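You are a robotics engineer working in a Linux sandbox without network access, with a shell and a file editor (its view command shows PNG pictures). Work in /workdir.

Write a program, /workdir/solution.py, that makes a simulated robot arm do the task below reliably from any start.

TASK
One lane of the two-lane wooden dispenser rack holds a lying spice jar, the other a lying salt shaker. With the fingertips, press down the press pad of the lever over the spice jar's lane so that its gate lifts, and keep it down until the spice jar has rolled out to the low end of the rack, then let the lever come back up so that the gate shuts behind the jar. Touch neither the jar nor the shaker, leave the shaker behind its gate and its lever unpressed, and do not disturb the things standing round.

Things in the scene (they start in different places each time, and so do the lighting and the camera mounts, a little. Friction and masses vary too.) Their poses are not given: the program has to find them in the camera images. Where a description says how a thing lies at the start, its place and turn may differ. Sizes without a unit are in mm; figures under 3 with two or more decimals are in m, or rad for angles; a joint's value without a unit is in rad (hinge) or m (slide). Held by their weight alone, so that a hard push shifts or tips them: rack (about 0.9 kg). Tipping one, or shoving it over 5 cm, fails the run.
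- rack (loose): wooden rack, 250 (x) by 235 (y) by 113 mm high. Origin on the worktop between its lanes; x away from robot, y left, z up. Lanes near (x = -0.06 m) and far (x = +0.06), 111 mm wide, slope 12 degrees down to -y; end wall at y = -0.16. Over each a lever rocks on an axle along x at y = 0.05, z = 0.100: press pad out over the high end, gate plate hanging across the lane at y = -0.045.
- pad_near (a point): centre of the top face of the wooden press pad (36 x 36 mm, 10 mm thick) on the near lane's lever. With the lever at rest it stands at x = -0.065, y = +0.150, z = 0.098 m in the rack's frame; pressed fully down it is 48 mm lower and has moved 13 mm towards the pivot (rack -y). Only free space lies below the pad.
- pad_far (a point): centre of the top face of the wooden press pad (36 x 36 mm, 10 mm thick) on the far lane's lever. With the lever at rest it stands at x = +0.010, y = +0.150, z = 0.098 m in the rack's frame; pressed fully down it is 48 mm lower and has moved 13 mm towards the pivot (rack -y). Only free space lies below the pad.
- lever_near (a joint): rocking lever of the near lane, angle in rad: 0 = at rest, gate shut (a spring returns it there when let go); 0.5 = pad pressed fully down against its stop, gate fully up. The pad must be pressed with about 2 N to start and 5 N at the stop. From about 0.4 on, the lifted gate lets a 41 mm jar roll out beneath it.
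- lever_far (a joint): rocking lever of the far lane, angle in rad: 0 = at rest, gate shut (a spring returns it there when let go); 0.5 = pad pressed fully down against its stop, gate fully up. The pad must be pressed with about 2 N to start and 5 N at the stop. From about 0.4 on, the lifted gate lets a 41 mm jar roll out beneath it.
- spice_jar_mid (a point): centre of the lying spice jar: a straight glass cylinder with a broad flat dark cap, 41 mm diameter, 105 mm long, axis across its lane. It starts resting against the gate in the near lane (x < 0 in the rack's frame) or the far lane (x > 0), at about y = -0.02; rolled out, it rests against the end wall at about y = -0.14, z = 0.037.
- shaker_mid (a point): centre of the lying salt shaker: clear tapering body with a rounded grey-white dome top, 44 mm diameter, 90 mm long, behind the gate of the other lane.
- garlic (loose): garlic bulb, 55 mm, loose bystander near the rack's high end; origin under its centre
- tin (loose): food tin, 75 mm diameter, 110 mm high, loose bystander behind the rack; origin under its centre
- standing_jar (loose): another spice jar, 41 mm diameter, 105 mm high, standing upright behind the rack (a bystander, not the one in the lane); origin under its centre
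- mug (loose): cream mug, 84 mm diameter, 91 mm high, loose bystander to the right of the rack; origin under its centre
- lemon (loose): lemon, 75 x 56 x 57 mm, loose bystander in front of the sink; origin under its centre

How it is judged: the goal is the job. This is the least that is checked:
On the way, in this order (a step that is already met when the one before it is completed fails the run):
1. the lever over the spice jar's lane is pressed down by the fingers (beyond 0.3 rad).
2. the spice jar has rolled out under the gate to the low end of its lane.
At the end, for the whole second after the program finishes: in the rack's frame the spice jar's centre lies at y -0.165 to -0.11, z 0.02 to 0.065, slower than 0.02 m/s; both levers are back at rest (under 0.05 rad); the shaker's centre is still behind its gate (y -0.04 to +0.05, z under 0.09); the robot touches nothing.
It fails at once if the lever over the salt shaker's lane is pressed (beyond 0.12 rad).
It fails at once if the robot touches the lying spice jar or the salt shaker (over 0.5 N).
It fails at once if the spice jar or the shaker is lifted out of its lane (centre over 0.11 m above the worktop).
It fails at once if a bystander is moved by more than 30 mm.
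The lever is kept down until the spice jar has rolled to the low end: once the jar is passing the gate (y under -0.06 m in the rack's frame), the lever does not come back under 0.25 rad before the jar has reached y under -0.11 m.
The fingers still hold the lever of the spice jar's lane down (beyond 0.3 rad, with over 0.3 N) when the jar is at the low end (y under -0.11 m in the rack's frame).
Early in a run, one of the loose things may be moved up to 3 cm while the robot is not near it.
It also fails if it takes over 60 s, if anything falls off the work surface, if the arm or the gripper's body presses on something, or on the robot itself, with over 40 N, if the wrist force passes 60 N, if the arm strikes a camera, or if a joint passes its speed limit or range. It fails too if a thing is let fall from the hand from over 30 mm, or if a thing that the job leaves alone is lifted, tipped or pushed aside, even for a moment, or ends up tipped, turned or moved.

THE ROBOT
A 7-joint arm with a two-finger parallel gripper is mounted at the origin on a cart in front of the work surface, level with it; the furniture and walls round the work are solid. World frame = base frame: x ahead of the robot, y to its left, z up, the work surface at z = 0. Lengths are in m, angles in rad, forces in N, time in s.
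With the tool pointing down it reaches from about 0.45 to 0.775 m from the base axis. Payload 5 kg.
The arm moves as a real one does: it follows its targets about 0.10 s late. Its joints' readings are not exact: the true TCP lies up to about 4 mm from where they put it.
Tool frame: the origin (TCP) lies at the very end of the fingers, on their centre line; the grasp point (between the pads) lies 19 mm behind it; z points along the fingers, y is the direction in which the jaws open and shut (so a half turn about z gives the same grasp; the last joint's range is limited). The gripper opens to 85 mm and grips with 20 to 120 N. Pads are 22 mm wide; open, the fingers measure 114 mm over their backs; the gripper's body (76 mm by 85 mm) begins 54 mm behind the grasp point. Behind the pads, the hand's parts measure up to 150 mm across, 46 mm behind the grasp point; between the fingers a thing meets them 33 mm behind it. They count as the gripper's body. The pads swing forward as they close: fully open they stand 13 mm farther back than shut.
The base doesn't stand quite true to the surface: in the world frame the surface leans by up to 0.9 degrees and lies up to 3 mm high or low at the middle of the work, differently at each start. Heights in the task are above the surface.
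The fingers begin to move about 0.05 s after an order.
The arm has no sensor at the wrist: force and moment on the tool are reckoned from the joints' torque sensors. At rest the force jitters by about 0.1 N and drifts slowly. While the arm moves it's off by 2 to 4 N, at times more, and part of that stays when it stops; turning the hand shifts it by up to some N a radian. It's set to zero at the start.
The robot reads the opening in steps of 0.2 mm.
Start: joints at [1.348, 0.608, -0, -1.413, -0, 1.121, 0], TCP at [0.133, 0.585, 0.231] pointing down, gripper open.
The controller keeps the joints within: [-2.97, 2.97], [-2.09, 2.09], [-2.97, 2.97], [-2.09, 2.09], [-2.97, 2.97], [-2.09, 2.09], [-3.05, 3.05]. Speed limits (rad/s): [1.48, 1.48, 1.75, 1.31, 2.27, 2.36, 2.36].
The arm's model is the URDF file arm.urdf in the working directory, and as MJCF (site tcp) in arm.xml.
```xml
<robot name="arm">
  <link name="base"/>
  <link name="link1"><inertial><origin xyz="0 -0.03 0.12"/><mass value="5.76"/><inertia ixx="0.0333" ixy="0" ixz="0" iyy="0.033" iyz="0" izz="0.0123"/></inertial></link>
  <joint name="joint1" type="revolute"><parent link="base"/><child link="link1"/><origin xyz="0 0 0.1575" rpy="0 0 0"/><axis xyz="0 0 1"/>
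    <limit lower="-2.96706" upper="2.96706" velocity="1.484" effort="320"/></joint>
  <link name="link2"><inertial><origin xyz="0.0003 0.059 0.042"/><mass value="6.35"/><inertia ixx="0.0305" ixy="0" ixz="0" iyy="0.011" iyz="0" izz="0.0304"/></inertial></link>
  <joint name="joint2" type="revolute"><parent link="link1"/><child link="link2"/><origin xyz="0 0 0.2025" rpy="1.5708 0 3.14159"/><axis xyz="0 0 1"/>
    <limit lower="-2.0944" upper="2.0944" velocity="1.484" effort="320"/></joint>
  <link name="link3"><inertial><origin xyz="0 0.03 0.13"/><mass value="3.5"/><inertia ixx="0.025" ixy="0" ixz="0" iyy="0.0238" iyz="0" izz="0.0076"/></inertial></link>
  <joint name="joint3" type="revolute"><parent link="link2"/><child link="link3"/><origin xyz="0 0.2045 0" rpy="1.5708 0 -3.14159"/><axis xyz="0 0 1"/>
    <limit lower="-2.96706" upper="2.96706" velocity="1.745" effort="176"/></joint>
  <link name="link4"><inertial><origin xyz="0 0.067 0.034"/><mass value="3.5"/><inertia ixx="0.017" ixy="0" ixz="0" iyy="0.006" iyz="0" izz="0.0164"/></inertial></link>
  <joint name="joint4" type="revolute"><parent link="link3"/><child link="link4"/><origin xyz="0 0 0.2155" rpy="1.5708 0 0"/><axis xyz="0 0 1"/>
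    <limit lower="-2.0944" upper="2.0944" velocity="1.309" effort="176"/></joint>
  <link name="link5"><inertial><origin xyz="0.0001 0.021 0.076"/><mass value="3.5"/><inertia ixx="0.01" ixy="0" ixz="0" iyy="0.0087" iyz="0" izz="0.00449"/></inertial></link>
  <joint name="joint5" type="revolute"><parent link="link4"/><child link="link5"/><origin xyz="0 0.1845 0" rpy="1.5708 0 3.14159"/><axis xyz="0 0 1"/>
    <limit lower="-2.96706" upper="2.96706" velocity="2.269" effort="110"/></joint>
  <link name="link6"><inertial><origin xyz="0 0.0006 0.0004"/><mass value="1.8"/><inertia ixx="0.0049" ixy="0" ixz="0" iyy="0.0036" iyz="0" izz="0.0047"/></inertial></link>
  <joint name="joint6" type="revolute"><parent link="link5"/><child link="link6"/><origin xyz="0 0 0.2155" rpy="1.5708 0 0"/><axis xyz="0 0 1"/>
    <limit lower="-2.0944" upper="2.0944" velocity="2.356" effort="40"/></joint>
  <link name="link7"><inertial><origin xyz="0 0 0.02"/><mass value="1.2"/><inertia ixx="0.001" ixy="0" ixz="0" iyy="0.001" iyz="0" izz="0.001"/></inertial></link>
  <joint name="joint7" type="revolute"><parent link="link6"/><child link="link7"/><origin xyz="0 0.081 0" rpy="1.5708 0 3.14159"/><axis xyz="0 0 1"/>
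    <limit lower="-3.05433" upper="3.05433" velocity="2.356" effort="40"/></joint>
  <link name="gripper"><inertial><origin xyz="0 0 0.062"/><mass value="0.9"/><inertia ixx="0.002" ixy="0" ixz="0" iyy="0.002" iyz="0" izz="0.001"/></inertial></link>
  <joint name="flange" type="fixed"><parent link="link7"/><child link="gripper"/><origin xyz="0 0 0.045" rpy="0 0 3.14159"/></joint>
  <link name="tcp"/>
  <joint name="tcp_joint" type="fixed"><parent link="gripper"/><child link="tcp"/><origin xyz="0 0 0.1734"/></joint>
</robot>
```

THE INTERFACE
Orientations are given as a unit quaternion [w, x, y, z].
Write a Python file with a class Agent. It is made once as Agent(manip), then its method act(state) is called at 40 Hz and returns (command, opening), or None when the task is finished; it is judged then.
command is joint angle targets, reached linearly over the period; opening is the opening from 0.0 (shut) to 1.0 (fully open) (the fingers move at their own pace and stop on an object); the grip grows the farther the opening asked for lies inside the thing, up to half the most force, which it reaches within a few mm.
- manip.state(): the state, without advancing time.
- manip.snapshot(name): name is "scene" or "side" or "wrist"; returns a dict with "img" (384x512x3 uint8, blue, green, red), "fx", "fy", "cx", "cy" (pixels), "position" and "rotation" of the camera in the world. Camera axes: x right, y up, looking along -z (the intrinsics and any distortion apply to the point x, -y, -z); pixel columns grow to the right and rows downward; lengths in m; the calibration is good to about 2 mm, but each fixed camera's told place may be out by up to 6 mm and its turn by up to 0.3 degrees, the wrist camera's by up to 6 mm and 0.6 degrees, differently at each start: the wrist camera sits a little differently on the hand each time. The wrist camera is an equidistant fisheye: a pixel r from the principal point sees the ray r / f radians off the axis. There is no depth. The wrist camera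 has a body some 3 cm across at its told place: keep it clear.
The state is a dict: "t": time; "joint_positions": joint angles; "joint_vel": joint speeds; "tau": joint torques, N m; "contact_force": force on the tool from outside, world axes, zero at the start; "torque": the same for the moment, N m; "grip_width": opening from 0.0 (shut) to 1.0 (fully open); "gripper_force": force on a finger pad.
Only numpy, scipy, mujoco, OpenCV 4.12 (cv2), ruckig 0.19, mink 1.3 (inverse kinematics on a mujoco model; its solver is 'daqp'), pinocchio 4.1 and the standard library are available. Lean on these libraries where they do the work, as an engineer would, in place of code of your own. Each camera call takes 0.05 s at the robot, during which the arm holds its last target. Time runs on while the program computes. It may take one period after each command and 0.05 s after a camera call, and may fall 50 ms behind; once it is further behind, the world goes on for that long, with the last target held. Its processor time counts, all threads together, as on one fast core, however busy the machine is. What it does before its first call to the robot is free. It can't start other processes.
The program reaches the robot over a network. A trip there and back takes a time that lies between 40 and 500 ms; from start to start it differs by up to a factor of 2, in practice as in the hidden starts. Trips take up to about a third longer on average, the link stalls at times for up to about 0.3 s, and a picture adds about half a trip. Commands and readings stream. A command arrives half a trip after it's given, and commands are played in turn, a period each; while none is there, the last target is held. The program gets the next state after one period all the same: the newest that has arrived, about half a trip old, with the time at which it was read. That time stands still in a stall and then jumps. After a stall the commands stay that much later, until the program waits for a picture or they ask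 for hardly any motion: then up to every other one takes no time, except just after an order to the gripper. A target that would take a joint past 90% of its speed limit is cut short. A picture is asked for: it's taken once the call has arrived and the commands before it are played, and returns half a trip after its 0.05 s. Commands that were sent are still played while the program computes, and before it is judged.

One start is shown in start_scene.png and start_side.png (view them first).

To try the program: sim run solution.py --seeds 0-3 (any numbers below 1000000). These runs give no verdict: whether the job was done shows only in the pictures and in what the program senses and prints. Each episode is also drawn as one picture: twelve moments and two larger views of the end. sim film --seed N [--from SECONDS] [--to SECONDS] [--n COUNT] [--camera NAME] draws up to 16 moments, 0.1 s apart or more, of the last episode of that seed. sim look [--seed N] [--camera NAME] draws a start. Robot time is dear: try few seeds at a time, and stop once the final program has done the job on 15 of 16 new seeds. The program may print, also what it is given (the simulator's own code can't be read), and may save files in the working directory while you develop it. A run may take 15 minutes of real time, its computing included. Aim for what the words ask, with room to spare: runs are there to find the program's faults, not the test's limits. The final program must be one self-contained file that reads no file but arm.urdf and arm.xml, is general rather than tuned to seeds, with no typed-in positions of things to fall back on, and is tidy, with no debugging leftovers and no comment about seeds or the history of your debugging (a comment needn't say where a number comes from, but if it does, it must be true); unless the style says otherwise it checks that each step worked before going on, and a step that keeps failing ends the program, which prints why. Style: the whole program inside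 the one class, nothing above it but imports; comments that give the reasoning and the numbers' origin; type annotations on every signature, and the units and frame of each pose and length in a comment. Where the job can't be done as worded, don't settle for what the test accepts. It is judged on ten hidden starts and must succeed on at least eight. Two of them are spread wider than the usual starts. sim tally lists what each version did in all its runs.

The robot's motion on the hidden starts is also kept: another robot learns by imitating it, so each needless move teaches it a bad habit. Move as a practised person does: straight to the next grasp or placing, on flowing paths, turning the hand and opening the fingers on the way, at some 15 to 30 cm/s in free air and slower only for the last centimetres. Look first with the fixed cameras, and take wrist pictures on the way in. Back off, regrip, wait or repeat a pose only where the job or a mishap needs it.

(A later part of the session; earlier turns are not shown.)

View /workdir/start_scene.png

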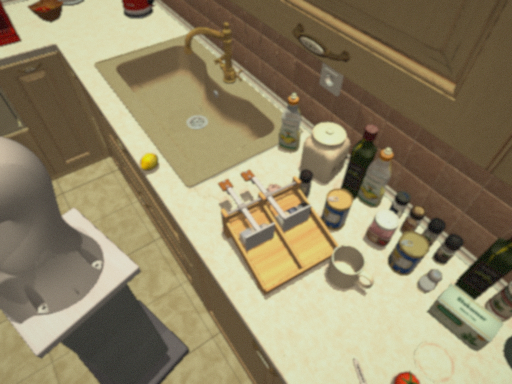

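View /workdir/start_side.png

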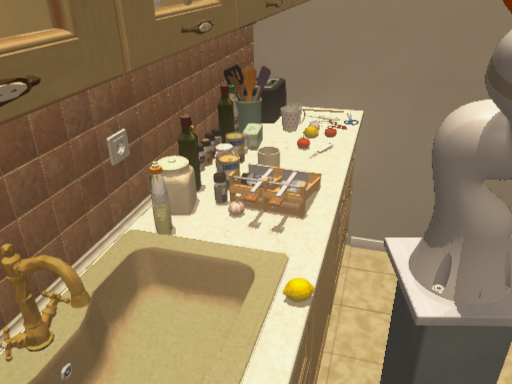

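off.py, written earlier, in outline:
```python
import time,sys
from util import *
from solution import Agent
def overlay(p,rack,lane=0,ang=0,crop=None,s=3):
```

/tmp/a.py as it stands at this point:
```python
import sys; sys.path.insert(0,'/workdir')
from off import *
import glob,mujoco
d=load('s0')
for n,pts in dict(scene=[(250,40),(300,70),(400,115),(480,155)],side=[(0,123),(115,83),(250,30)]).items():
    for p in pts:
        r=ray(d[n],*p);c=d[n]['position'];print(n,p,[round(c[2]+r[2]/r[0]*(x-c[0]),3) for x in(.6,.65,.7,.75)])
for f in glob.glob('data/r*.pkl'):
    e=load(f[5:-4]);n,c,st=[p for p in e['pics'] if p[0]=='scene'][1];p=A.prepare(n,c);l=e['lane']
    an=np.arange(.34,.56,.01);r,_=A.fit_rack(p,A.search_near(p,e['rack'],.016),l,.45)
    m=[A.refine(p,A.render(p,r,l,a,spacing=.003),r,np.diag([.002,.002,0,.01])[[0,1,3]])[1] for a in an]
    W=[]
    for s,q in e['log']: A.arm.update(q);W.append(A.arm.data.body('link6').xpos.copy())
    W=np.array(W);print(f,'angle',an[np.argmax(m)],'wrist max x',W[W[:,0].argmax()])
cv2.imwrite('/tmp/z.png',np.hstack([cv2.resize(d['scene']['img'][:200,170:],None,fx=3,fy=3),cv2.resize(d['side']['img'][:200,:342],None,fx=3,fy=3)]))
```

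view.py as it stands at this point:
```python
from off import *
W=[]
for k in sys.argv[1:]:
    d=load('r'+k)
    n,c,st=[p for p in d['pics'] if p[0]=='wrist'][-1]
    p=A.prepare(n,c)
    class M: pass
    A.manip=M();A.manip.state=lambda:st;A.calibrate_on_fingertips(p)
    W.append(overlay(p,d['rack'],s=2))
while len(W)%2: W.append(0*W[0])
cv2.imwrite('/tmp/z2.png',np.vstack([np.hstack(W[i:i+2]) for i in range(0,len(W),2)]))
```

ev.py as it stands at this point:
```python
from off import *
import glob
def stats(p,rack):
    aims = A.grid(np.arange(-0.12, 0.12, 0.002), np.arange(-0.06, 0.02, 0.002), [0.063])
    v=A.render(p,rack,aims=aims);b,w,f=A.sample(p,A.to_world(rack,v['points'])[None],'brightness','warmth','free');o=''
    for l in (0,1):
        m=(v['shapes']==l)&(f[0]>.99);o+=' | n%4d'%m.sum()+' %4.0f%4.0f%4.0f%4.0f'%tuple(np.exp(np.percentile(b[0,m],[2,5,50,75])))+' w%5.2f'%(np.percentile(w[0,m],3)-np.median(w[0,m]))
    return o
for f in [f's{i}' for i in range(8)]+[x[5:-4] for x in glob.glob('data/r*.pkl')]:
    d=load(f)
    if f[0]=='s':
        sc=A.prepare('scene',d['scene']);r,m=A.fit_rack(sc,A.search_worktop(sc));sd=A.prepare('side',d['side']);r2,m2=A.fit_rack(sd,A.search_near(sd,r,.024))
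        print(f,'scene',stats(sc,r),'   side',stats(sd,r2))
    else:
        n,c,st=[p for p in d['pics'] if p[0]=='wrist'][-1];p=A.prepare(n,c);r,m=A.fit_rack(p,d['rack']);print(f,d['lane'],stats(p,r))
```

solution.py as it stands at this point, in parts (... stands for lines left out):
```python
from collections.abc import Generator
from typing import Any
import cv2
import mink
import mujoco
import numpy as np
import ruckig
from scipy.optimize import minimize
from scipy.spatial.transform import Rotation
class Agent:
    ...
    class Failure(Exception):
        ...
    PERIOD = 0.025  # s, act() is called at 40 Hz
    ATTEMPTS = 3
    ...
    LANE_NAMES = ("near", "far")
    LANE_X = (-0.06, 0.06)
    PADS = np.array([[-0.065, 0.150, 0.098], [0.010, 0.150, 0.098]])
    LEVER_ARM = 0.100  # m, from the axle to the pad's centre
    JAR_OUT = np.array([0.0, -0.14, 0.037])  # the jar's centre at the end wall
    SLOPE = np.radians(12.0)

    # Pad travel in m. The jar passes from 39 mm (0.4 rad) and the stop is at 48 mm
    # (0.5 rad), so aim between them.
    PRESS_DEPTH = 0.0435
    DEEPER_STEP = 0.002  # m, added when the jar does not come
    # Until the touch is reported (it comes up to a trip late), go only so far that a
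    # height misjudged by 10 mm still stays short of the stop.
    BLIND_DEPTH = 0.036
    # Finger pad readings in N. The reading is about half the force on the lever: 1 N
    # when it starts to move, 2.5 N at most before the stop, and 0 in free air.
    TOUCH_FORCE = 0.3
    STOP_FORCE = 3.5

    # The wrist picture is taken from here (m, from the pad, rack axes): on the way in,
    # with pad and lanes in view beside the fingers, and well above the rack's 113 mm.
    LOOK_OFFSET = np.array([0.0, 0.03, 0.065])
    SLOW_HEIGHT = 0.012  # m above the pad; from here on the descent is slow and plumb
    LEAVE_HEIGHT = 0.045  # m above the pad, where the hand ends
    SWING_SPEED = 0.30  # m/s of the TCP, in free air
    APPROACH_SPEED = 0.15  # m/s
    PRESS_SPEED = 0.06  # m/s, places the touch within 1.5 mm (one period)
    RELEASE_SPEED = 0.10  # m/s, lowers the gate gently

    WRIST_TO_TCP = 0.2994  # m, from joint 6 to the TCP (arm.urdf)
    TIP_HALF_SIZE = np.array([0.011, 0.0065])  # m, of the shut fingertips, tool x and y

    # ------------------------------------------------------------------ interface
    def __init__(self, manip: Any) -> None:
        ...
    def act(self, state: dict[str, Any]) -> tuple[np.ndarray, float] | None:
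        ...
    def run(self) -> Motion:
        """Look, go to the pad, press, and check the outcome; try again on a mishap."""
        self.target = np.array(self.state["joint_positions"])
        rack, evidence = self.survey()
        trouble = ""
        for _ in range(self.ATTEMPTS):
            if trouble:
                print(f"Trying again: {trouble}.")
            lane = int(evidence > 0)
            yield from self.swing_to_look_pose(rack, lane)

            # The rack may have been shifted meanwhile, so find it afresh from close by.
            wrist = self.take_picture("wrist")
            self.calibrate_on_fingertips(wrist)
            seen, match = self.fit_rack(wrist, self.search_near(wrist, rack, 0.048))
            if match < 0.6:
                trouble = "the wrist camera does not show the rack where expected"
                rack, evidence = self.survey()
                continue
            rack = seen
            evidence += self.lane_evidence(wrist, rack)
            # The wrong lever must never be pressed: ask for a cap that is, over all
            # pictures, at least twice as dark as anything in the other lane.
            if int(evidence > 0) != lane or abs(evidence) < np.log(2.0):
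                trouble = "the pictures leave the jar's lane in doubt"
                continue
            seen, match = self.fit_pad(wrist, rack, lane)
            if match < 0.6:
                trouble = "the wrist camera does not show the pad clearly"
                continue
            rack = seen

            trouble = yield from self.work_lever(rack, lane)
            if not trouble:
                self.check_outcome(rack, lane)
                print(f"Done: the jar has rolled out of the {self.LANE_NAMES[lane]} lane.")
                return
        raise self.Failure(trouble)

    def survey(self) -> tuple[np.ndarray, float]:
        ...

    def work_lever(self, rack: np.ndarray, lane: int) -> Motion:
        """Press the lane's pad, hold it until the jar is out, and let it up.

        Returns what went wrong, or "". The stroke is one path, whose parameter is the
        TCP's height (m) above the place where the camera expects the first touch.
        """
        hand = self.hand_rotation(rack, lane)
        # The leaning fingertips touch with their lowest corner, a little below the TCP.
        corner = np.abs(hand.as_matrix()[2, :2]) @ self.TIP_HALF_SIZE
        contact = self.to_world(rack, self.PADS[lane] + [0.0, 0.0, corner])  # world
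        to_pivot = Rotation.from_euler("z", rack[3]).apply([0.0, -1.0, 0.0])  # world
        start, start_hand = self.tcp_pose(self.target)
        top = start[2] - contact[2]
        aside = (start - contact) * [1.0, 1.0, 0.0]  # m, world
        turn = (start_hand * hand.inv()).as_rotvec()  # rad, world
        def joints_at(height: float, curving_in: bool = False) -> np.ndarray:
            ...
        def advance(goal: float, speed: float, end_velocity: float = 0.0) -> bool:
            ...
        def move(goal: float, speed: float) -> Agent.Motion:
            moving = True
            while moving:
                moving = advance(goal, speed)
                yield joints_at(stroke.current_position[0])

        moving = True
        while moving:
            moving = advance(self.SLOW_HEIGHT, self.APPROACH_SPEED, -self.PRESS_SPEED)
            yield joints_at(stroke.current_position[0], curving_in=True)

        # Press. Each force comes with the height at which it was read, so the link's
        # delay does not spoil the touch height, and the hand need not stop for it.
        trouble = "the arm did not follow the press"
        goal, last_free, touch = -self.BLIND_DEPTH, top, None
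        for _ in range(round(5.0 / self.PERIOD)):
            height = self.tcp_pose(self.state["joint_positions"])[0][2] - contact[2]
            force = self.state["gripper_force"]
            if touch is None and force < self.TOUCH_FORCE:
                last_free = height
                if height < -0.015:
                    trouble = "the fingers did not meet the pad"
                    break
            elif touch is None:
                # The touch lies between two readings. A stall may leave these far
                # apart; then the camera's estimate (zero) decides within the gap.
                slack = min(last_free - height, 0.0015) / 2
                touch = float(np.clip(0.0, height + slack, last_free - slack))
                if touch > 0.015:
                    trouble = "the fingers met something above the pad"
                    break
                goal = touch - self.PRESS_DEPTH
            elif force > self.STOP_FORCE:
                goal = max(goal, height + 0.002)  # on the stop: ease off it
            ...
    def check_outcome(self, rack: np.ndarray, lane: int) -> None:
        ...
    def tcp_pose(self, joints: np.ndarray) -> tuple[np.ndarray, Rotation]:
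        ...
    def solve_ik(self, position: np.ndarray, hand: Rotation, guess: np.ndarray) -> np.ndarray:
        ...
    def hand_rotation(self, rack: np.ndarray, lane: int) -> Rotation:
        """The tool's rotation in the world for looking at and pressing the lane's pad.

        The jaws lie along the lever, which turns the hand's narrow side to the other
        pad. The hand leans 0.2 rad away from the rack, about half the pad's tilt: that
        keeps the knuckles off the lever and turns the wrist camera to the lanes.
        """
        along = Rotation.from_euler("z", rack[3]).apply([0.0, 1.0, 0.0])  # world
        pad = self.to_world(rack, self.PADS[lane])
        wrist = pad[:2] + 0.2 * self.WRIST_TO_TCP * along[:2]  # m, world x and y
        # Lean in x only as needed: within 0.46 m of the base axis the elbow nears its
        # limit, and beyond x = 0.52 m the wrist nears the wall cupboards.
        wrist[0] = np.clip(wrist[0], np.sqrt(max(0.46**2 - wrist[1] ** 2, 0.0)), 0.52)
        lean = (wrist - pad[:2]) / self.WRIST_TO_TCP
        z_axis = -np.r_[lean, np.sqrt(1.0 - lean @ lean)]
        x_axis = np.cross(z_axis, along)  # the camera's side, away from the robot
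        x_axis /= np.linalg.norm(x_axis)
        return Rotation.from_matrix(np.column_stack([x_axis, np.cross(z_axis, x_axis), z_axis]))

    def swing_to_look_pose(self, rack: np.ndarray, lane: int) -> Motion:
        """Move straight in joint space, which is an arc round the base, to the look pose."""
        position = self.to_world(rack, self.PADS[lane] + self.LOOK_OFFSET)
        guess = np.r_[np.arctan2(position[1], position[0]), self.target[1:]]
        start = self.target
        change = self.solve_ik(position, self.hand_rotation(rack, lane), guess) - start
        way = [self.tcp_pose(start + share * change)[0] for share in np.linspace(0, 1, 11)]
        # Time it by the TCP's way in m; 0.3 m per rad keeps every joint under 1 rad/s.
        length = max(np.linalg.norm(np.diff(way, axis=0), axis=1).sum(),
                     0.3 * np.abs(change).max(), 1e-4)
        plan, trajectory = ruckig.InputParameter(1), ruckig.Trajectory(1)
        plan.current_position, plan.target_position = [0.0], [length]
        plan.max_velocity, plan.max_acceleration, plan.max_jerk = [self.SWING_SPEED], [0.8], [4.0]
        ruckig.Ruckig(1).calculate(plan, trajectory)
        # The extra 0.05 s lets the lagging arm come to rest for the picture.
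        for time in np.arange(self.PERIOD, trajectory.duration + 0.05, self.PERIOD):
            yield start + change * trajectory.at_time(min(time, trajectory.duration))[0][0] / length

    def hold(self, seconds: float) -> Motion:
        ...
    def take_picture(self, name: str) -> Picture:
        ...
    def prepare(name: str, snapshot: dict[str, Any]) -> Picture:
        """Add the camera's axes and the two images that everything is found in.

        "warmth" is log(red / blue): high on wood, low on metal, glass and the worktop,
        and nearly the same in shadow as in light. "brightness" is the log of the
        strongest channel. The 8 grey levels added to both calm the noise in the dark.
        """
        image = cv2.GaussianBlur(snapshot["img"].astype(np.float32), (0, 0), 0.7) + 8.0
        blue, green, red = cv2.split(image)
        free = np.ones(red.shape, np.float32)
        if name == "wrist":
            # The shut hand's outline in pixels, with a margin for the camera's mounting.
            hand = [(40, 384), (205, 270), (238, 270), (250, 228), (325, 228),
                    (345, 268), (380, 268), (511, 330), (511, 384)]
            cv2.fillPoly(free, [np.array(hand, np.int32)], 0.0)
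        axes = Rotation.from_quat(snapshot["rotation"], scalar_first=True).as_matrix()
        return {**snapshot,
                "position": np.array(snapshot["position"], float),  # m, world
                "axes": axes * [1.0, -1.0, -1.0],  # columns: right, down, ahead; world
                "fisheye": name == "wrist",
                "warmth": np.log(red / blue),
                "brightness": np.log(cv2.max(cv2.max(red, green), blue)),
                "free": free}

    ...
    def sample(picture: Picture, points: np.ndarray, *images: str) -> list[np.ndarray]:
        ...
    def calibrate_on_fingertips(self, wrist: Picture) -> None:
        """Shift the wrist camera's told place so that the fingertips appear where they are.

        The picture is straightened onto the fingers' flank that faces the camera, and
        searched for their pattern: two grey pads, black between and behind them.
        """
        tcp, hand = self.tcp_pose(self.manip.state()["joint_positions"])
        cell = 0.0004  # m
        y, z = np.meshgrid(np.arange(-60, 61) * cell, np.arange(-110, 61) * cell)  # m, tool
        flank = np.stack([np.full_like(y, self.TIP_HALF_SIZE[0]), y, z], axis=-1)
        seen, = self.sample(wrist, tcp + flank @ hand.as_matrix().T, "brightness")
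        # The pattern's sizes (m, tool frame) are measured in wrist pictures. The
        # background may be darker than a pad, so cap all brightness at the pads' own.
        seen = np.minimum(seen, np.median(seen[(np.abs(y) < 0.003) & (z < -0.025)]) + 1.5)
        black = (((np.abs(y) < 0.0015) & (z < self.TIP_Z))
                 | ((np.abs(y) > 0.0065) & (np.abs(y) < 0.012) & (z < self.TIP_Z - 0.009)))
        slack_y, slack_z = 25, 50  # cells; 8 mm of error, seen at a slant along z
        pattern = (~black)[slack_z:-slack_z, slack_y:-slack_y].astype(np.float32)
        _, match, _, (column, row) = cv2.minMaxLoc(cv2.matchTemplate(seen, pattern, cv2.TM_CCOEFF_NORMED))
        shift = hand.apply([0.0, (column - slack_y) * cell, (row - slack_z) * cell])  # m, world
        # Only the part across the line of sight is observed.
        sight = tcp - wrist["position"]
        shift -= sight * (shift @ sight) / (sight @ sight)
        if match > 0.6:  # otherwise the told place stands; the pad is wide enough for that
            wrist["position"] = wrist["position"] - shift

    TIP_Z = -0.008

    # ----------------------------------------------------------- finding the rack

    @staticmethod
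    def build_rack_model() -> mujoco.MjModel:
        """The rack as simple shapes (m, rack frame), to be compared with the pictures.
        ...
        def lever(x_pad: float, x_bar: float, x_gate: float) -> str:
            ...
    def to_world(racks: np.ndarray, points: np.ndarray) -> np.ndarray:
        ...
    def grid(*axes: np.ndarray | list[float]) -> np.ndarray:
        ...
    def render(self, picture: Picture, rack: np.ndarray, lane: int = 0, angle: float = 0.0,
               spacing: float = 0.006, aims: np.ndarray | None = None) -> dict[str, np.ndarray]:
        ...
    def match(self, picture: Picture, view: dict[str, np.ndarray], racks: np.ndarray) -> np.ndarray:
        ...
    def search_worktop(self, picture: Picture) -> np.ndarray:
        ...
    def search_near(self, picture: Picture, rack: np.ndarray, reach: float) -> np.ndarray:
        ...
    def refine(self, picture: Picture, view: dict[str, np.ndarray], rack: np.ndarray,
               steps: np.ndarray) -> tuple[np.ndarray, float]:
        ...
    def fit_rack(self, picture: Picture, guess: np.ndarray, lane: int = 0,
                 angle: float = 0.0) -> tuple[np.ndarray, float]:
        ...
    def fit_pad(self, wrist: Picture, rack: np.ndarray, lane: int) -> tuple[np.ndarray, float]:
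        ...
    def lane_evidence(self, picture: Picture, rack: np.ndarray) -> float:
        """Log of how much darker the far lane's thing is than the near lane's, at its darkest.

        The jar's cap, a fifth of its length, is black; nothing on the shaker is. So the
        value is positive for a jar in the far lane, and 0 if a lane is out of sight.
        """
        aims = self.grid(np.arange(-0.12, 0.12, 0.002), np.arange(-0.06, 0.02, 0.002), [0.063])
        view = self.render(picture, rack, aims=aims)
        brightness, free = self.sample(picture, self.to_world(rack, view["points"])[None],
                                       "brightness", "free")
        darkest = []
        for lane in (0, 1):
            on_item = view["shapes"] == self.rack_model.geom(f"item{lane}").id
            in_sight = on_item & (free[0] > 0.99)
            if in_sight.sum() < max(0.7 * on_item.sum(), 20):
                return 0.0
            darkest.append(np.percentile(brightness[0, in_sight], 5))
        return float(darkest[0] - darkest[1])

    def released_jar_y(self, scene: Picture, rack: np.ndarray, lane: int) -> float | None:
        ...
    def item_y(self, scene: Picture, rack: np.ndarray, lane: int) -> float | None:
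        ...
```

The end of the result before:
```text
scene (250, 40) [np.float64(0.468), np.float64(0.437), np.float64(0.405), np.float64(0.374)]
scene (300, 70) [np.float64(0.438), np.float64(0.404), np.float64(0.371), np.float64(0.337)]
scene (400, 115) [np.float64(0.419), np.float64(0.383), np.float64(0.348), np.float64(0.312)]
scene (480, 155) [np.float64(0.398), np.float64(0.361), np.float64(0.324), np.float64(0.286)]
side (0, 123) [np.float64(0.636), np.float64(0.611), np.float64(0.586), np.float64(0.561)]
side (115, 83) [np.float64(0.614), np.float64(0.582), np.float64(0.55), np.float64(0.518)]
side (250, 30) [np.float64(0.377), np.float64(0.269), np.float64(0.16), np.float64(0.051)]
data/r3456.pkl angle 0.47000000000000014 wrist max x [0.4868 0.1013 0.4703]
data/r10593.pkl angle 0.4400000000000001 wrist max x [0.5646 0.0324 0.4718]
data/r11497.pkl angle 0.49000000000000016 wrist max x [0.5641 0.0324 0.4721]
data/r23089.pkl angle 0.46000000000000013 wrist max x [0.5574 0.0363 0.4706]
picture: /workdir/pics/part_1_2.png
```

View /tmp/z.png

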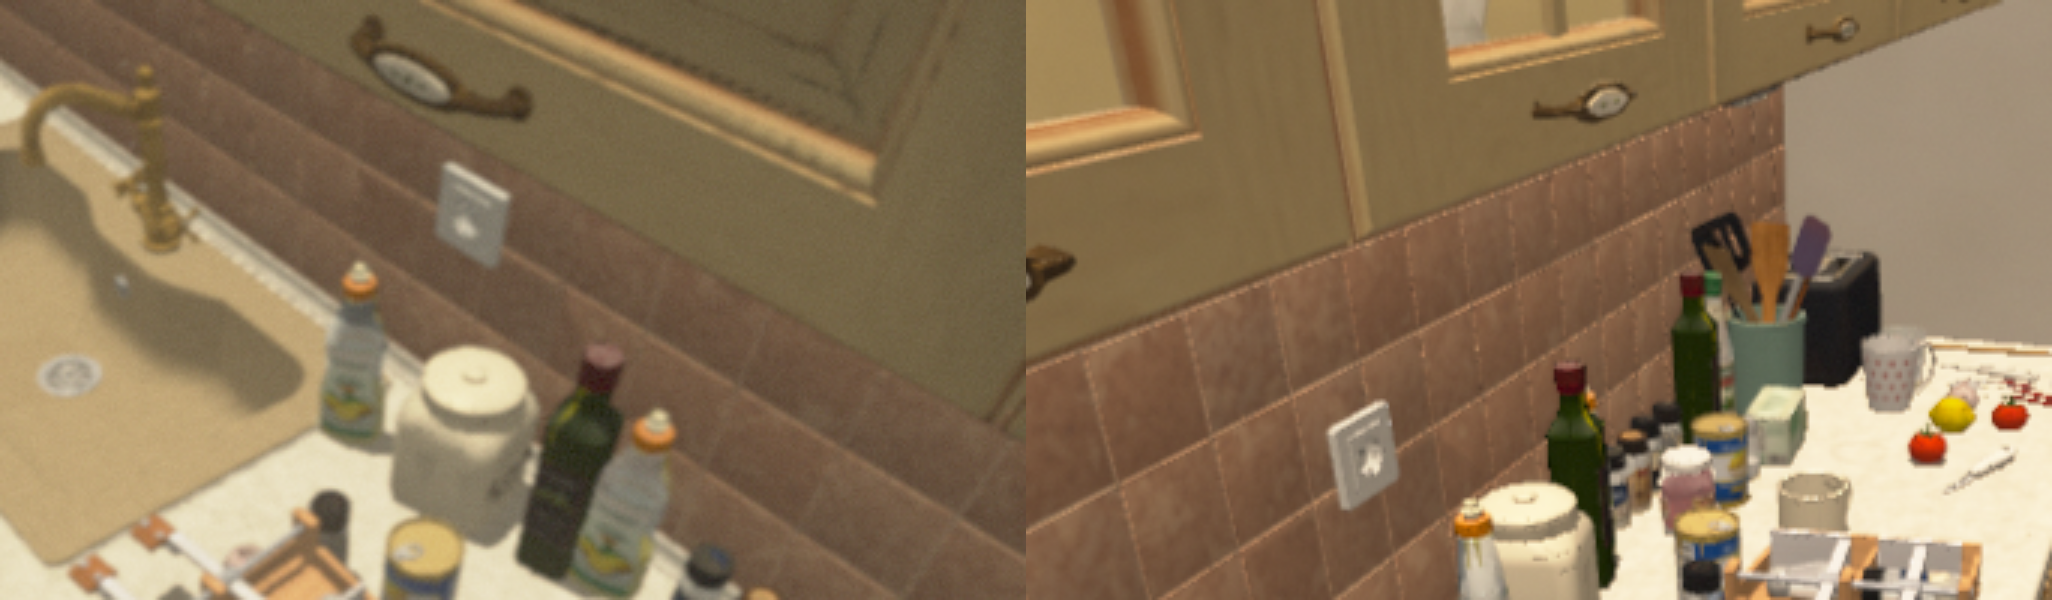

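```bash
cd /workdir; cat > /tmp/a.py <<'E'
import sys; sys.path.insert(0,'/workdir')
from off import *
import glob
d=load('s0')
n=np.cross(ray(d['side'],0,121.7),ray(d['side'],231,35));P=[]
for p in [(246.7,0),(370,71.7),(498,140)]:
    r=ray(d['scene'],*p);c=d['scene']['position'];P.append(c+r*((d['side']['position']-c)@n)/(r@n));print(P[-1])
t=(P[0]-P[2])[:2];t/=np.linalg.norm(t);nn=np.array([t[1],-t[0]]);print(nn,nn@P[0][:2])
for f in glob.glob('data/r*.pkl'):
    e=load(f[5:-4]);W=[]
    for s,q in e['log']: A.arm.update(q);W.append(A.arm.data.body('link6').xpos.copy())
    W=np.array(W);g=(P[0][:2]-W[:,:2])@nn;print(f,g.min(),W[g.argmin()])
# is the cupboard in the same place in all starts?
ims=[]
for i in range(8):
    c=load(f's{i}');o=[]
    for k in('scene','side'):
        im=c[k]['img'].copy();uv=proj(c[k],np.linspace(P[2]-.2*(P[0]-P[2]),P[0]+(P[0]-P[2]),40))
        for u in uv: cv2.circle(im,tuple(int(x) for x in u),2,(0,255,0),-1)
        o.append(im[:200])
    ims.append(np.hstack(o))
cv2.imwrite('/tmp/z.png',np.hstack([np.vstack(ims[:4]),np.vstack(ims[4:])]))
E
python /tmp/a.py
```

View /tmp/z.png

```text
[ 0.6194 -0.1882  0.5429]
[ 0.4859 -0.5363  0.5534]
[ 0.433  -0.7317  0.5518]
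[ 0.9459 -0.3244] 0.6469122928304611
data/r3456.pkl 0.18755516559159877 [ 0.4458 -0.1161  0.3505]
data/r10593.pkl 0.09076862448153968 [ 0.52   -0.1981  0.39  ]
data/r11497.pkl 0.08852897875069672 [ 0.5174 -0.2125  0.3463]
data/r23089.pkl 0.09910037928590941 [ 0.5168 -0.1816  0.35  ]
```

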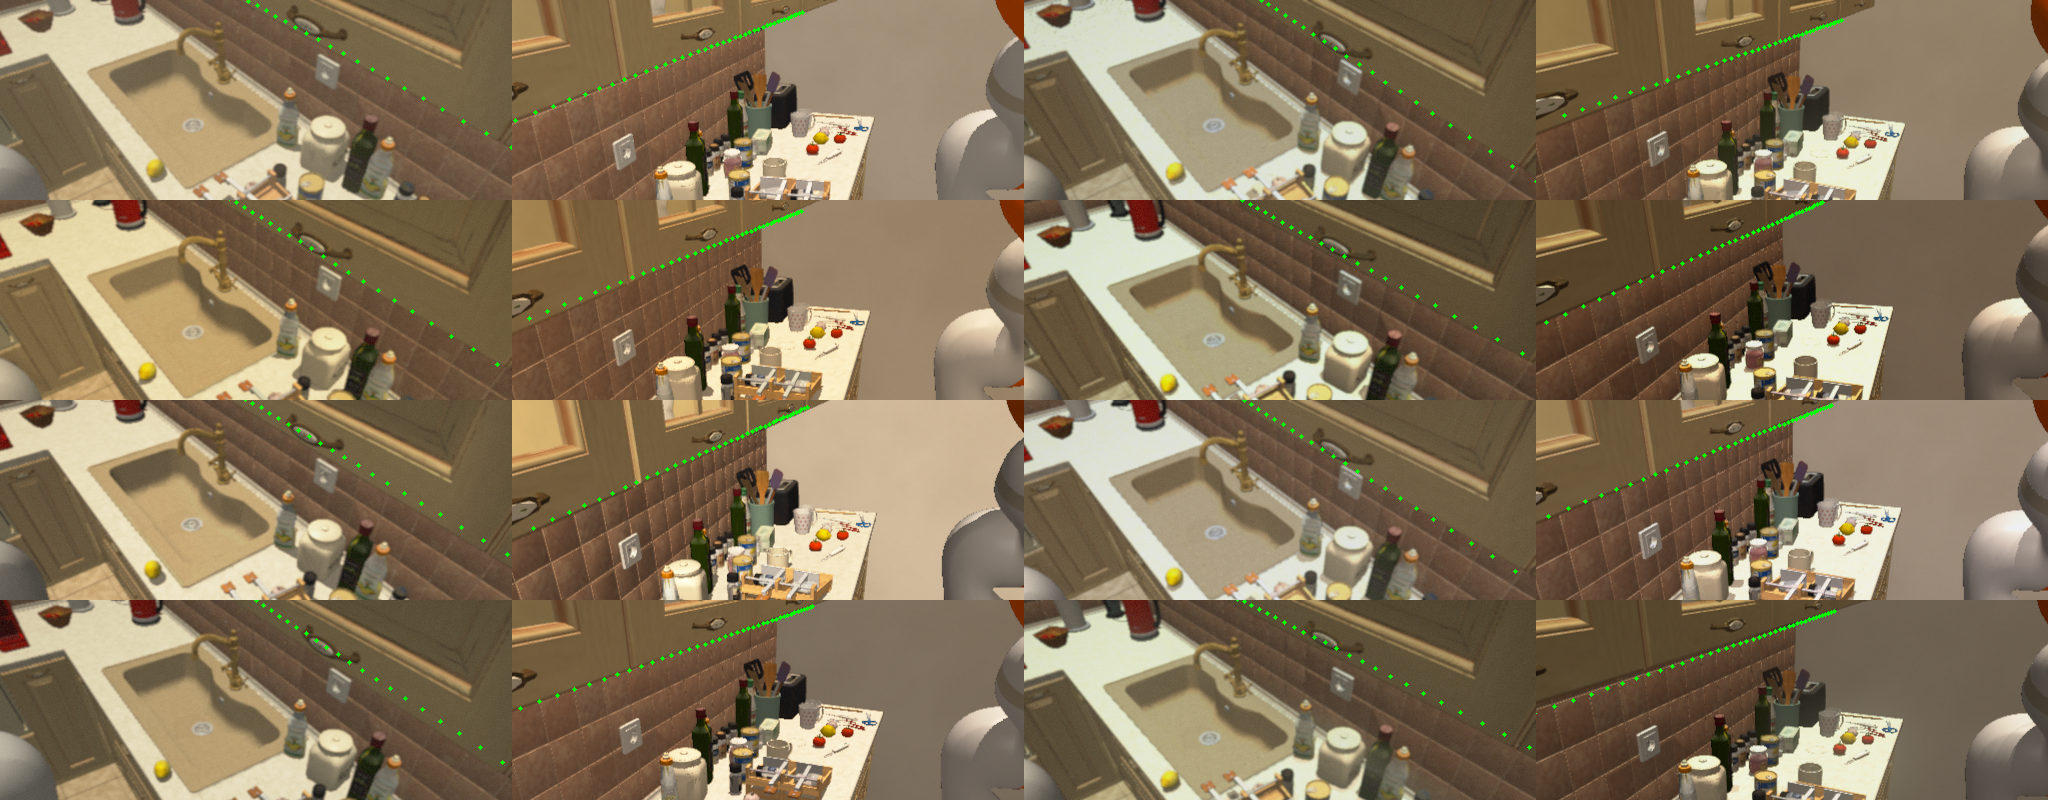

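```bash
cd /workdir; python - <<'E'
s=open('solution.py').read()
def rep(a,b):
    global s
    assert s.count(a)==1,a
    s=s.replace(a,b)
rep('''        # Lean in x only as needed: within 0.46 m of the base axis the elbow nears its
        # limit, and beyond x = 0.52 m the wrist nears the wall cupboards.
        wrist[0] = np.clip(wrist[0], np.sqrt(max(0.46**2 - wrist[1] ** 2, 0.0)), 0.52)
        lean = (wrist - pad[:2]) / self.WRIST_TO_TCP
''','''        # Lean in x only as needed: within 0.46 m of the base axis the elbow nears its
        # limit, and 0.55 m keeps the wrist 0.1 m from the wall cupboards (0.65 m out,
        # by the fixed cameras). Over 0.25 rad inwards, the hand would near the other pad.
        limits = np.sqrt(np.maximum(np.array([0.46, 0.55]) ** 2 - wrist[1] ** 2, 0.0))
        wrist[0] = np.clip(wrist[0], *limits)
        lean = np.clip((wrist - pad[:2]) / self.WRIST_TO_TCP, -0.25, 0.35)
''')
rep('''    # The wrist picture is taken from here (m, from the pad, rack axes): on the way in,
    # with pad and lanes in view beside the fingers, and well above the rack's 113 mm.
    LOOK_OFFSET = np.array([0.0, 0.03, 0.065])
''','''    # The wrist picture is taken from here (m, TCP from the pad, tool axes): on the way
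    # in, well above the rack, and with the pad in view past the fingers even if the
    # rack has been shifted by 3 cm.
    LOOK_OFFSET = np.array([-0.015, -0.015, -0.070])
''')
rep('''        position = self.to_world(rack, self.PADS[lane] + self.LOOK_OFFSET)
''','''        hand = self.hand_rotation(rack, lane)
        position = self.to_world(rack, self.PADS[lane]) + hand.apply(self.LOOK_OFFSET)  # world
''')
rep("self.solve_ik(position, self.hand_rotation(rack, lane), guess)","self.solve_ik(position, hand, guess)")
rep('''                rack, evidence = self.survey()
                continue''','''                rack, more = self.survey()
                evidence += more
                continue''')
rep('''            # The wrong lever must never be pressed: ask for a cap that is, over all
            # pictures, at least twice as dark as anything in the other lane.
            if int(evidence > 0) != lane or abs(evidence) < np.log(2.0):
                trouble = "the pictures leave the jar's lane in doubt"
                continue
''','''            # The wrong lever must never be pressed, so the pictures together have to be
            # clear. After that the choice stands, as a press may move the jar from view.
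            if int(evidence > 0) != lane or abs(evidence) < np.log(1.6):
                trouble = "the pictures leave the jar's lane in doubt"
                continue
            evidence = np.copysign(np.inf, evidence)
''')
rep('''            elif force > self.STOP_FORCE:
''','''            elif force > self.STOP_FORCE and height < touch - self.BLIND_DEPTH:
''')
rep('''and nearly the same in shadow as in light. "brightness" is the log of the
        strongest channel. The''','''and nearly the same in shadow as in light. "brightness" is log(red), in which
        wood is bright and the jar's cap and blue label are dark. The''')
rep('''are dark. The 8 grey levels added to both calm the noise in the dark.''','''are dark. Adding 8 grey levels
        calms the noise in the dark.''')
rep("blue, green, red = cv2.split(image)","blue, _, red = cv2.split(image)")
rep("np.log(cv2.max(cv2.max(red, green), blue))","np.log(red)")
rep("brightness[0, in_sight], 5)","brightness[0, in_sight], 3)")
rep('''        # The pattern's sizes (m, tool frame) are measured in wrist pictures. The
        # background may be darker than a pad, so cap all brightness at the pads' own.
''','''        # Cap the brightness, so that a bright background cannot outweigh the pattern.
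''')
rep("TIP_Z = -0.008","TIP_Z = -0.013")
rep("    TIP_Z = -0.013\n\n","")
rep('''        black = (((np.abs(y) < 0.0015) & (z < self.TIP_Z))
                 | ((np.abs(y) > 0.0065) & (np.abs(y) < 0.012) & (z < self.TIP_Z - 0.009)))
''','''        # The pattern's sizes (m, tool frame) are as measured in straightened pictures.
        black = (((np.abs(y) < 0.0015) & (z < -0.013))
                 | ((np.abs(y) > 0.0065) & (np.abs(y) < 0.012) & (z < -0.022)))
''')
rep("np.arange(-110, 61)","np.arange(-125, 51)")
open('solution.py','w').write(s)
E
OMP_NUM_THREADS=1 python off.py | head -9; python mkdbg.py
sed -e 's/PRESS_DEPTH = 0.0435/PRESS_DEPTH = 0.051/; s/PRESS_SPEED = 0.06/PRESS_SPEED = 0.008/; s/round(5.0 \//round(12.0 \//' dbg.py > stoptest.py; sim run stoptest.py --seeds 4,7 || sim run stoptest.py --seeds 6-7
```

```text
0 [ 0.4453 -0.3203  0.     -0.1612] 0.88 -0.36 [ 0.4424 -0.3108  0.     -0.1621] 0.87 -1.10 t 1.04 0.07 None None
1 [ 0.4826 -0.3689  0.     -0.2686] 0.91 0.66 [ 0.4777 -0.371   0.     -0.2752] 0.89 1.05 t 0.18 0.05 None None
2 [ 0.4715 -0.3826  0.     -0.3558] 0.89 0.56 [ 0.4827 -0.3643  0.     -0.3611] 0.88 1.03 t 0.20 0.05 None None
3 [ 0.4607 -0.4026  0.     -0.2328] 0.90 0.64 [ 0.4602 -0.4048  0.     -0.2482] 0.88 1.13 t 0.19 0.05 None None
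4 [ 0.4717 -0.3072  0.     -0.2623] 0.87 -0.33 [ 0.4752 -0.3075  0.     -0.2629] 0.86 -0.47 t 0.31 0.05 None None
5 [ 0.447  -0.2464  0.     -0.3068] 0.82 -0.25 [ 0.445  -0.2455  0.     -0.3139] 0.83 -0.89 t 0.21 0.07 None None
6 [ 0.4764 -0.2975  0.     -0.2879] 0.88 -0.39 [ 0.4688 -0.3054  0.     -0.2973] 0.88 -0.99 t 0.21 0.07 None None
7 [ 0.4421 -0.2549  0.     -0.3253] 0.85 0.11 [ 0.4454 -0.2579  0.     -0.3262] 0.85 0.73 t 0.35 0.07 None None
0 [ 0.0011  0.0005 -0.0008] [ 0.4386 -0.3265  0.     -0.1692] 0.8832821249961853 -1.1028883457183838 [(array([ 0.3999, -0.1656,  0.1023]), np.float64(0.91)), (array([ 0.4749, -0.1784,  0.1024]), np.float64(0.94))] 0.3873022019999999
seed 4: ran (18.41 s, 0.19 s of it while the program computed)
  peaks (forces smoothed over 0.04 s; joint_speed as a share of its limit): {'wrist_N': 23.35, 'joint_speed': 0.34}
  printed:
    t0.42 rack [ 0.4717 -0.3072  0.     -0.2623] 0.87
      ev -0.33
    t0.95 rack [ 0.4752 -0.3075  0.     -0.2629] 0.86
      ev -0.48
    cal [-0.0043  0.002  -0.0026]
    t5.08 rack [ 0.4664 -0.3154  0.     -0.2754] 0.84
      ev -0.37
    pad [ 0.4672 -0.3119  0.0021 -0.2752] [ 0.4454 -0.1499  0.1001] 0.88 corner 0.0013
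    t15.25 rack [ 0.4704 -0.3094  0.0021 -0.2627] 0.78
      y -0.14250000000000002
    t16.95 rack [ 0.4701 -0.3104  0.0021 -0.2573] 0.77
      y -0.14
      y None
    Done: the jar has rolled out of the near lane.
    file 15427
    touch z 0.1030..0.1028 f0 0.59 depth 0.0506 fmax 11.91 fbottom 11.18 q4max 1.92
seed 7: ran (18.57 s, 0.33 s of it while the program computed)
  peaks (forces smoothed over 0.04 s; joint_speed as a share of its limit): {'wrist_N': 23.48, 'joint_speed': 0.34}
  printed:
    t0.53 rack [ 0.4421 -0.2549  0.     -0.3253] 0.85
      ev 0.11
    t0.99 rack [ 0.4454 -0.2579  0.     -0.3262] 0.85
      ev 0.74
    cal [-0.0009  0.003  -0.0008]
    t4.88 rack [ 0.4381 -0.2617  0.     -0.3325] 0.83
      ev 1.22
    pad [ 0.4391 -0.258   0.0031 -0.3406] [ 0.4986 -0.1199  0.1011] 0.93 corner 0.0013
    t15.43 rack [ 0.4404 -0.2572  0.0031 -0.3188] 0.75
      y -0.14250000000000002
    t17.07 rack [ 0.4399 -0.2585  0.0031 -0.3322] 0.75
      y -0.14250000000000002
      y None
    Done: the jar has rolled out of the far lane.
    file 23515
    touch z 0.1031..0.1029 f0 0.34 depth 0.0504 fmax 11.78 fbottom 11.78 q4max 1.77
seed 4 drawn, picture: /workdir/pics/film_15_4.png
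seed 7 drawn, picture: /workdir/pics/film_15_7.png
2 run
```

```bash
cd /workdir; python - <<'E'
from off import *
for k in ('r15427','r23515'):
    d=load(k);z=np.array([A.tcp_pose(s['joint_positions'])[0][2] for s,q in d['log']]);f=np.array([s['gripper_force'] for s,q in d['log']])
    i=np.argmax(f>.3);j=z.argmin();print([(round(float(z[i]-z[n])*1e3,1),round(float(f[n]),2)) for n in list(range(i,i+200,25))+list(range(i+205,j,4))])
E
python ev.py | tail -6; python view.py 15427 23515
```

View /tmp/z2.png

```text
[(0.0, 0.59), (5.0, 1.05), (9.9, 1.16), (14.9, 1.27), (19.9, 1.39), (24.9, 1.68), (29.8, 1.78), (34.9, 2.01), (40.9, 2.17), (41.7, 2.2), (42.5, 2.22), (43.2, 2.22), (44.1, 2.25), (44.9, 2.28), (45.6, 2.31), (46.4, 2.33), (47.2, 2.33), (48.0, 5.41), (48.8, 8.9), (49.5, 11.91), (50.2, 11.32)]
[(0.0, 0.34), (5.0, 1.03), (9.9, 1.14), (14.9, 1.24), (19.9, 1.36), (24.9, 1.62), (29.9, 1.75), (33.5, 1.79), (38.9, 2.09), (39.7, 2.12), (40.5, 2.14), (41.3, 2.17), (42.1, 2.19), (42.9, 2.22), (43.7, 2.24), (44.5, 2.27), (45.3, 2.29), (46.0, 2.32), (46.9, 2.34), (47.6, 3.27), (48.4, 7.21), (49.1, 10.16), (49.8, 11.09), (50.3, 11.74)]
r3456 0  | n1269   35  41 167 186 w-0.43 | n1410  103 106 171 184 w-0.03
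r10593 1  | n1005   65  66 110 153 w-0.10 | n1327   17  19 111 152 w-0.68
r11497 1  | n1100   97  98 174 193 w-0.04 | n1420   31  39 155 189 w-0.73
r23089 1  | n 954   96  97 150 170 w-0.09 | n1353   66  67 137 165 w-0.33
r23515 1  | n1175   81  84 150 172 w-0.10 | n1377   22  31 132 166 w-0.70
r15427 0  | n1249   55  58 147 171 w-0.22 | n1283   80  82 141 172 w-0.12
```

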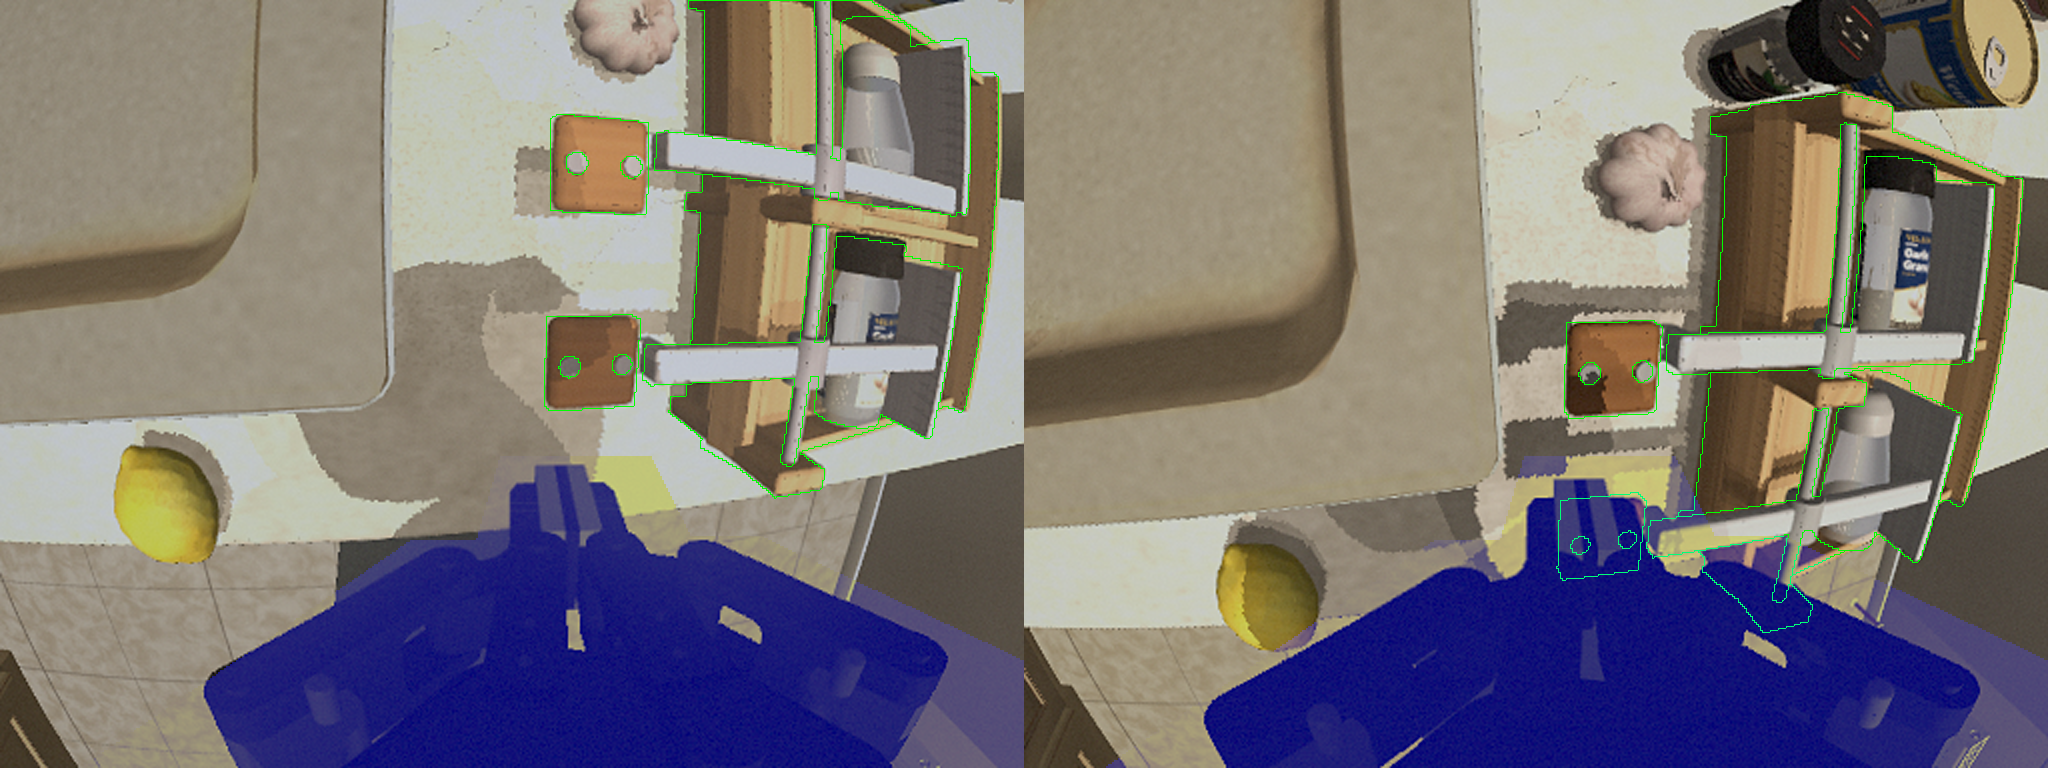

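```bash
cd /workdir; cat > ev.py <<'E'
from off import *
import glob
def stats(p,rack):
    aims = A.grid(np.arange(-0.12, 0.12, 0.002), np.arange(-0.06, 0.02, 0.002), [0.063])
    v=A.render(p,rack,aims=aims);b,w,f=A.sample(p,A.to_world(rack,v['points'])[None],'brightness','warmth','free');o=[]
    for l in (0,1):
        m=(v['shapes']==l)&(f[0]>.99);x=v['points'][m,0];bb=b[0,m]
        sl=[bb[abs(x-c)<.005] for c in A.LANE_X[l]+np.arange(-.048,.049,.004)];sl=[s for s in sl if len(s)>=15]
        o.append([np.percentile(bb,3)]+[min(np.percentile(s,q) for s in sl) for q in (25,50)])
    return np.round(np.subtract(*o),2)
for f in [f's{i}' for i in range(8)]+[x[5:-4] for x in glob.glob('data/r*.pkl')]:
    d=load(f)
    if f[0]=='s':
        sc=A.prepare('scene',d['scene']);r,m=A.fit_rack(sc,A.search_worktop(sc));sd=A.prepare('side',d['side']);r2,m2=A.fit_rack(sd,A.search_near(sd,r,.024))
        print(f,'scene',stats(sc,r),'   side',stats(sd,r2))
    else:
        n,c,st=[p for p in d['pics'] if p[0]=='wrist'][-1];p=A.prepare(n,c);r,m=A.fit_rack(p,d['rack']);print(f,d['lane'],stats(p,r))
E
python ev.py
```

```text
s0 scene [-0.36 -0.38 -0.33]    side [-1.1  -1.11 -0.85]
s1 scene [0.66 0.7  0.62]    side [1.05 0.99 0.85]
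s2 scene [0.56 0.75 0.7 ]    side [1.03 0.85 0.65]
s3 scene [0.64 0.74 0.69]    side [1.13 1.12 0.88]
s4 scene [-0.33 -0.38 -0.32]    side [-0.47 -0.45 -0.38]
s5 scene [-0.25 -0.31 -0.27]    side [-0.89 -0.62 -0.51]
s6 scene [-0.39 -0.38 -0.35]    side [-0.99 -0.9  -0.77]
s7 scene [0.11 0.24 0.28]    side [0.73 0.71 0.6 ]
r3456 0 [-1.02 -0.98 -0.89]
r10593 1 [1.31 1.27 1.26]
r11497 1 [1.08 1.02 0.99]
r23089 1 [0.38 0.4  0.54]
r23515 1 [1.21 1.07 0.89]
r15427 0 [-0.37 -0.33 -0.27]
```

```bash
cd /workdir; python - <<'E'
s=open('solution.py').read()
def rep(a,b):
    global s
    assert s.count(a)==1,a
    s=s.replace(a,b)
rep('''[(40, 384), (205, 270), (238, 270), (250, 228), (325, 228),
                    (345, 268), (380, 268), (511, 330), (511, 384)]''','''[(20, 384), (205, 262), (238, 262), (248, 222), (325, 222),
                    (345, 260), (380, 260), (511, 325), (511, 384)]''')
rep("z < -0.013","z < -0.012");rep("z < -0.022","z < -0.021")
open('solution.py','w').write(s)
E
python mkdbg.py
cat dbg.py - > t1.py <<'E'
    def survey(s):
        r,e=super().survey(); return r+([.03,0,0,0] if e>0 else [-.015,.026,0,0]),e
E
cat dbg.py - > t2.py <<'E'
    PRESS_DEPTH=0.031; BLIND_DEPTH=0.028
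    def survey(s):
        r,e=super().survey(); return r,-0.1*np.sign(e)
E
sim run t1.py --seeds 5,2; sim run t2.py --seeds 6
```

```text
seed 5: ran (11.53 s, 0.37 s of it while the program computed)
  peaks (forces smoothed over 0.04 s; joint_speed as a share of its limit): {'wrist_N': 6.09, 'joint_speed': 0.35}
  printed:
    t0.74 rack [ 0.447  -0.2464  0.     -0.3068] 0.82
      ev -0.25
    t1.38 rack [ 0.445  -0.2453  0.     -0.3126] 0.83
      ev -0.89
    cal [-0.0056  0.0003 -0.0031]
    t5.23 rack [ 0.4377 -0.2514  0.     -0.3355] 0.85
      ev -1.00
    pad [ 0.4381 -0.2506  0.0009 -0.3313] [ 0.4254 -0.0876  0.0989] 0.93 corner 0.0019
    t8.22 rack [ 0.4468 -0.246   0.0009 -0.3071] 0.74
      y -0.14250000000000002
    t10.03 rack [ 0.4462 -0.2473  0.0009 -0.3042] 0.74
      y -0.14250000000000002
      y None
    Done: the jar has rolled out of the near lane.
    file 3458
    touch z 0.1025..0.1005 f0 1.04 depth 0.0437 fmax 2.31 fbottom 2.28 q4max 1.96
seed 2: ran (11.31 s, 0.38 s of it while the program computed)
  peaks (forces smoothed over 0.04 s; joint_speed as a share of its limit): {'wrist_N': 5.89, 'joint_speed': 0.33}
  printed:
    t0.59 rack [ 0.4715 -0.3826  0.     -0.3558] 0.89
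      ev 0.56
    t1.04 rack [ 0.4828 -0.3642  0.     -0.3612] 0.88
      ev 1.03
    cal [0.0017 0.0009 0.0009]
    t5.63 rack [ 0.4669 -0.3862  0.     -0.3837] 0.83
      ev 1.05
    pad [ 0.4663 -0.3877 -0.0025 -0.3847] [ 0.5318 -0.2525  0.0955] 0.95 corner 0.0024
    t8.27 rack [ 0.473  -0.3816 -0.0025 -0.3523] 0.82
      y -0.14250000000000002
    t9.88 rack [ 0.4721 -0.382  -0.0025 -0.3631] 0.81
      y -0.14
      y None
    Done: the jar has rolled out of the far lane.
    file 10593
    touch z 0.1001..0.0986 f0 1.06 depth 0.0433 fmax 2.25 fbottom 2.21 q4max 1.74
seed 2 drawn, picture: /workdir/pics/film_17_2.png
seed 5 drawn, picture: /workdir/pics/film_17_5.png
2 run
seed 6: ran (21.26 s, 0.61 s of it while the program computed)
  peaks (forces smoothed over 0.04 s; joint_speed as a share of its limit): {'wrist_N': 4.88, 'joint_speed': 0.39}
  printed:
    t0.60 rack [ 0.4764 -0.2975  0.     -0.2879] 0.88
      ev -0.39
    t1.06 rack [ 0.4688 -0.3056  0.     -0.2961] 0.88
      ev -1.01
    cal [ 0.0003 -0.0005  0.0002]
    t5.21 rack [ 0.4646 -0.3101  0.     -0.308 ] 0.75
      ev -0.85
    Trying again: the pictures leave the jar's lane in doubt.
    cal [-0.0002 -0.0012 -0.    ]
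    t6.70 rack [ 0.4635 -0.3093  0.     -0.3033] 0.76
      ev -1.12
    pad [ 0.4679 -0.3036  0.0097 -0.3064] [ 0.4511 -0.1409  0.1077] 0.93 corner 0.0013
    t9.41 rack [ 0.4712 -0.3033  0.0097 -0.2956] 0.84
      y None
    t10.12 rack [ 0.471  -0.3036  0.0097 -0.2932] 0.84
      y None
    t11.06 rack [ 0.4711 -0.3033  0.0097 -0.2928] 0.83
      y None
    t11.77 rack [ 0.4712 -0.3035  0.0097 -0.2928] 0.83
      y None
    t12.70 rack [ 0.4713 -0.3034  0.0097 -0.2938] 0.82
      y None
    t13.41 rack [ 0.4712 -0.3031  0.0097 -0.2947] 0.82
      y None
    t14.12 rack [ 0.4714 -0.303   0.0097 -0.2936] 0.82
      y None
    t14.82 rack [ 0.4713 -0.3034  0.0097 -0.2938] 0.82
      y None
    Trying again: the jar did not roll to the low end.
    cal [-0.0002 -0.0012 -0.    ]
    t17.23 rack [ 0.47   -0.303   0.0097 -0.3122] 0.72
      ev -1.27
    pad [ 0.4767 -0.3024  0.0081 -0.3093] [ 0.4605 -0.1397  0.1061] 0.75 corner 0.0013
    Giving up: the fingers did not meet the pad.
    file 23422
    touch z 0.1043..0.1023 f0 0.99 depth 0.0347 fmax 1.73 fbottom 1.53 q4max 1.91
seed 6 drawn, picture: /workdir/pics/film_18_6.png
1 run
```

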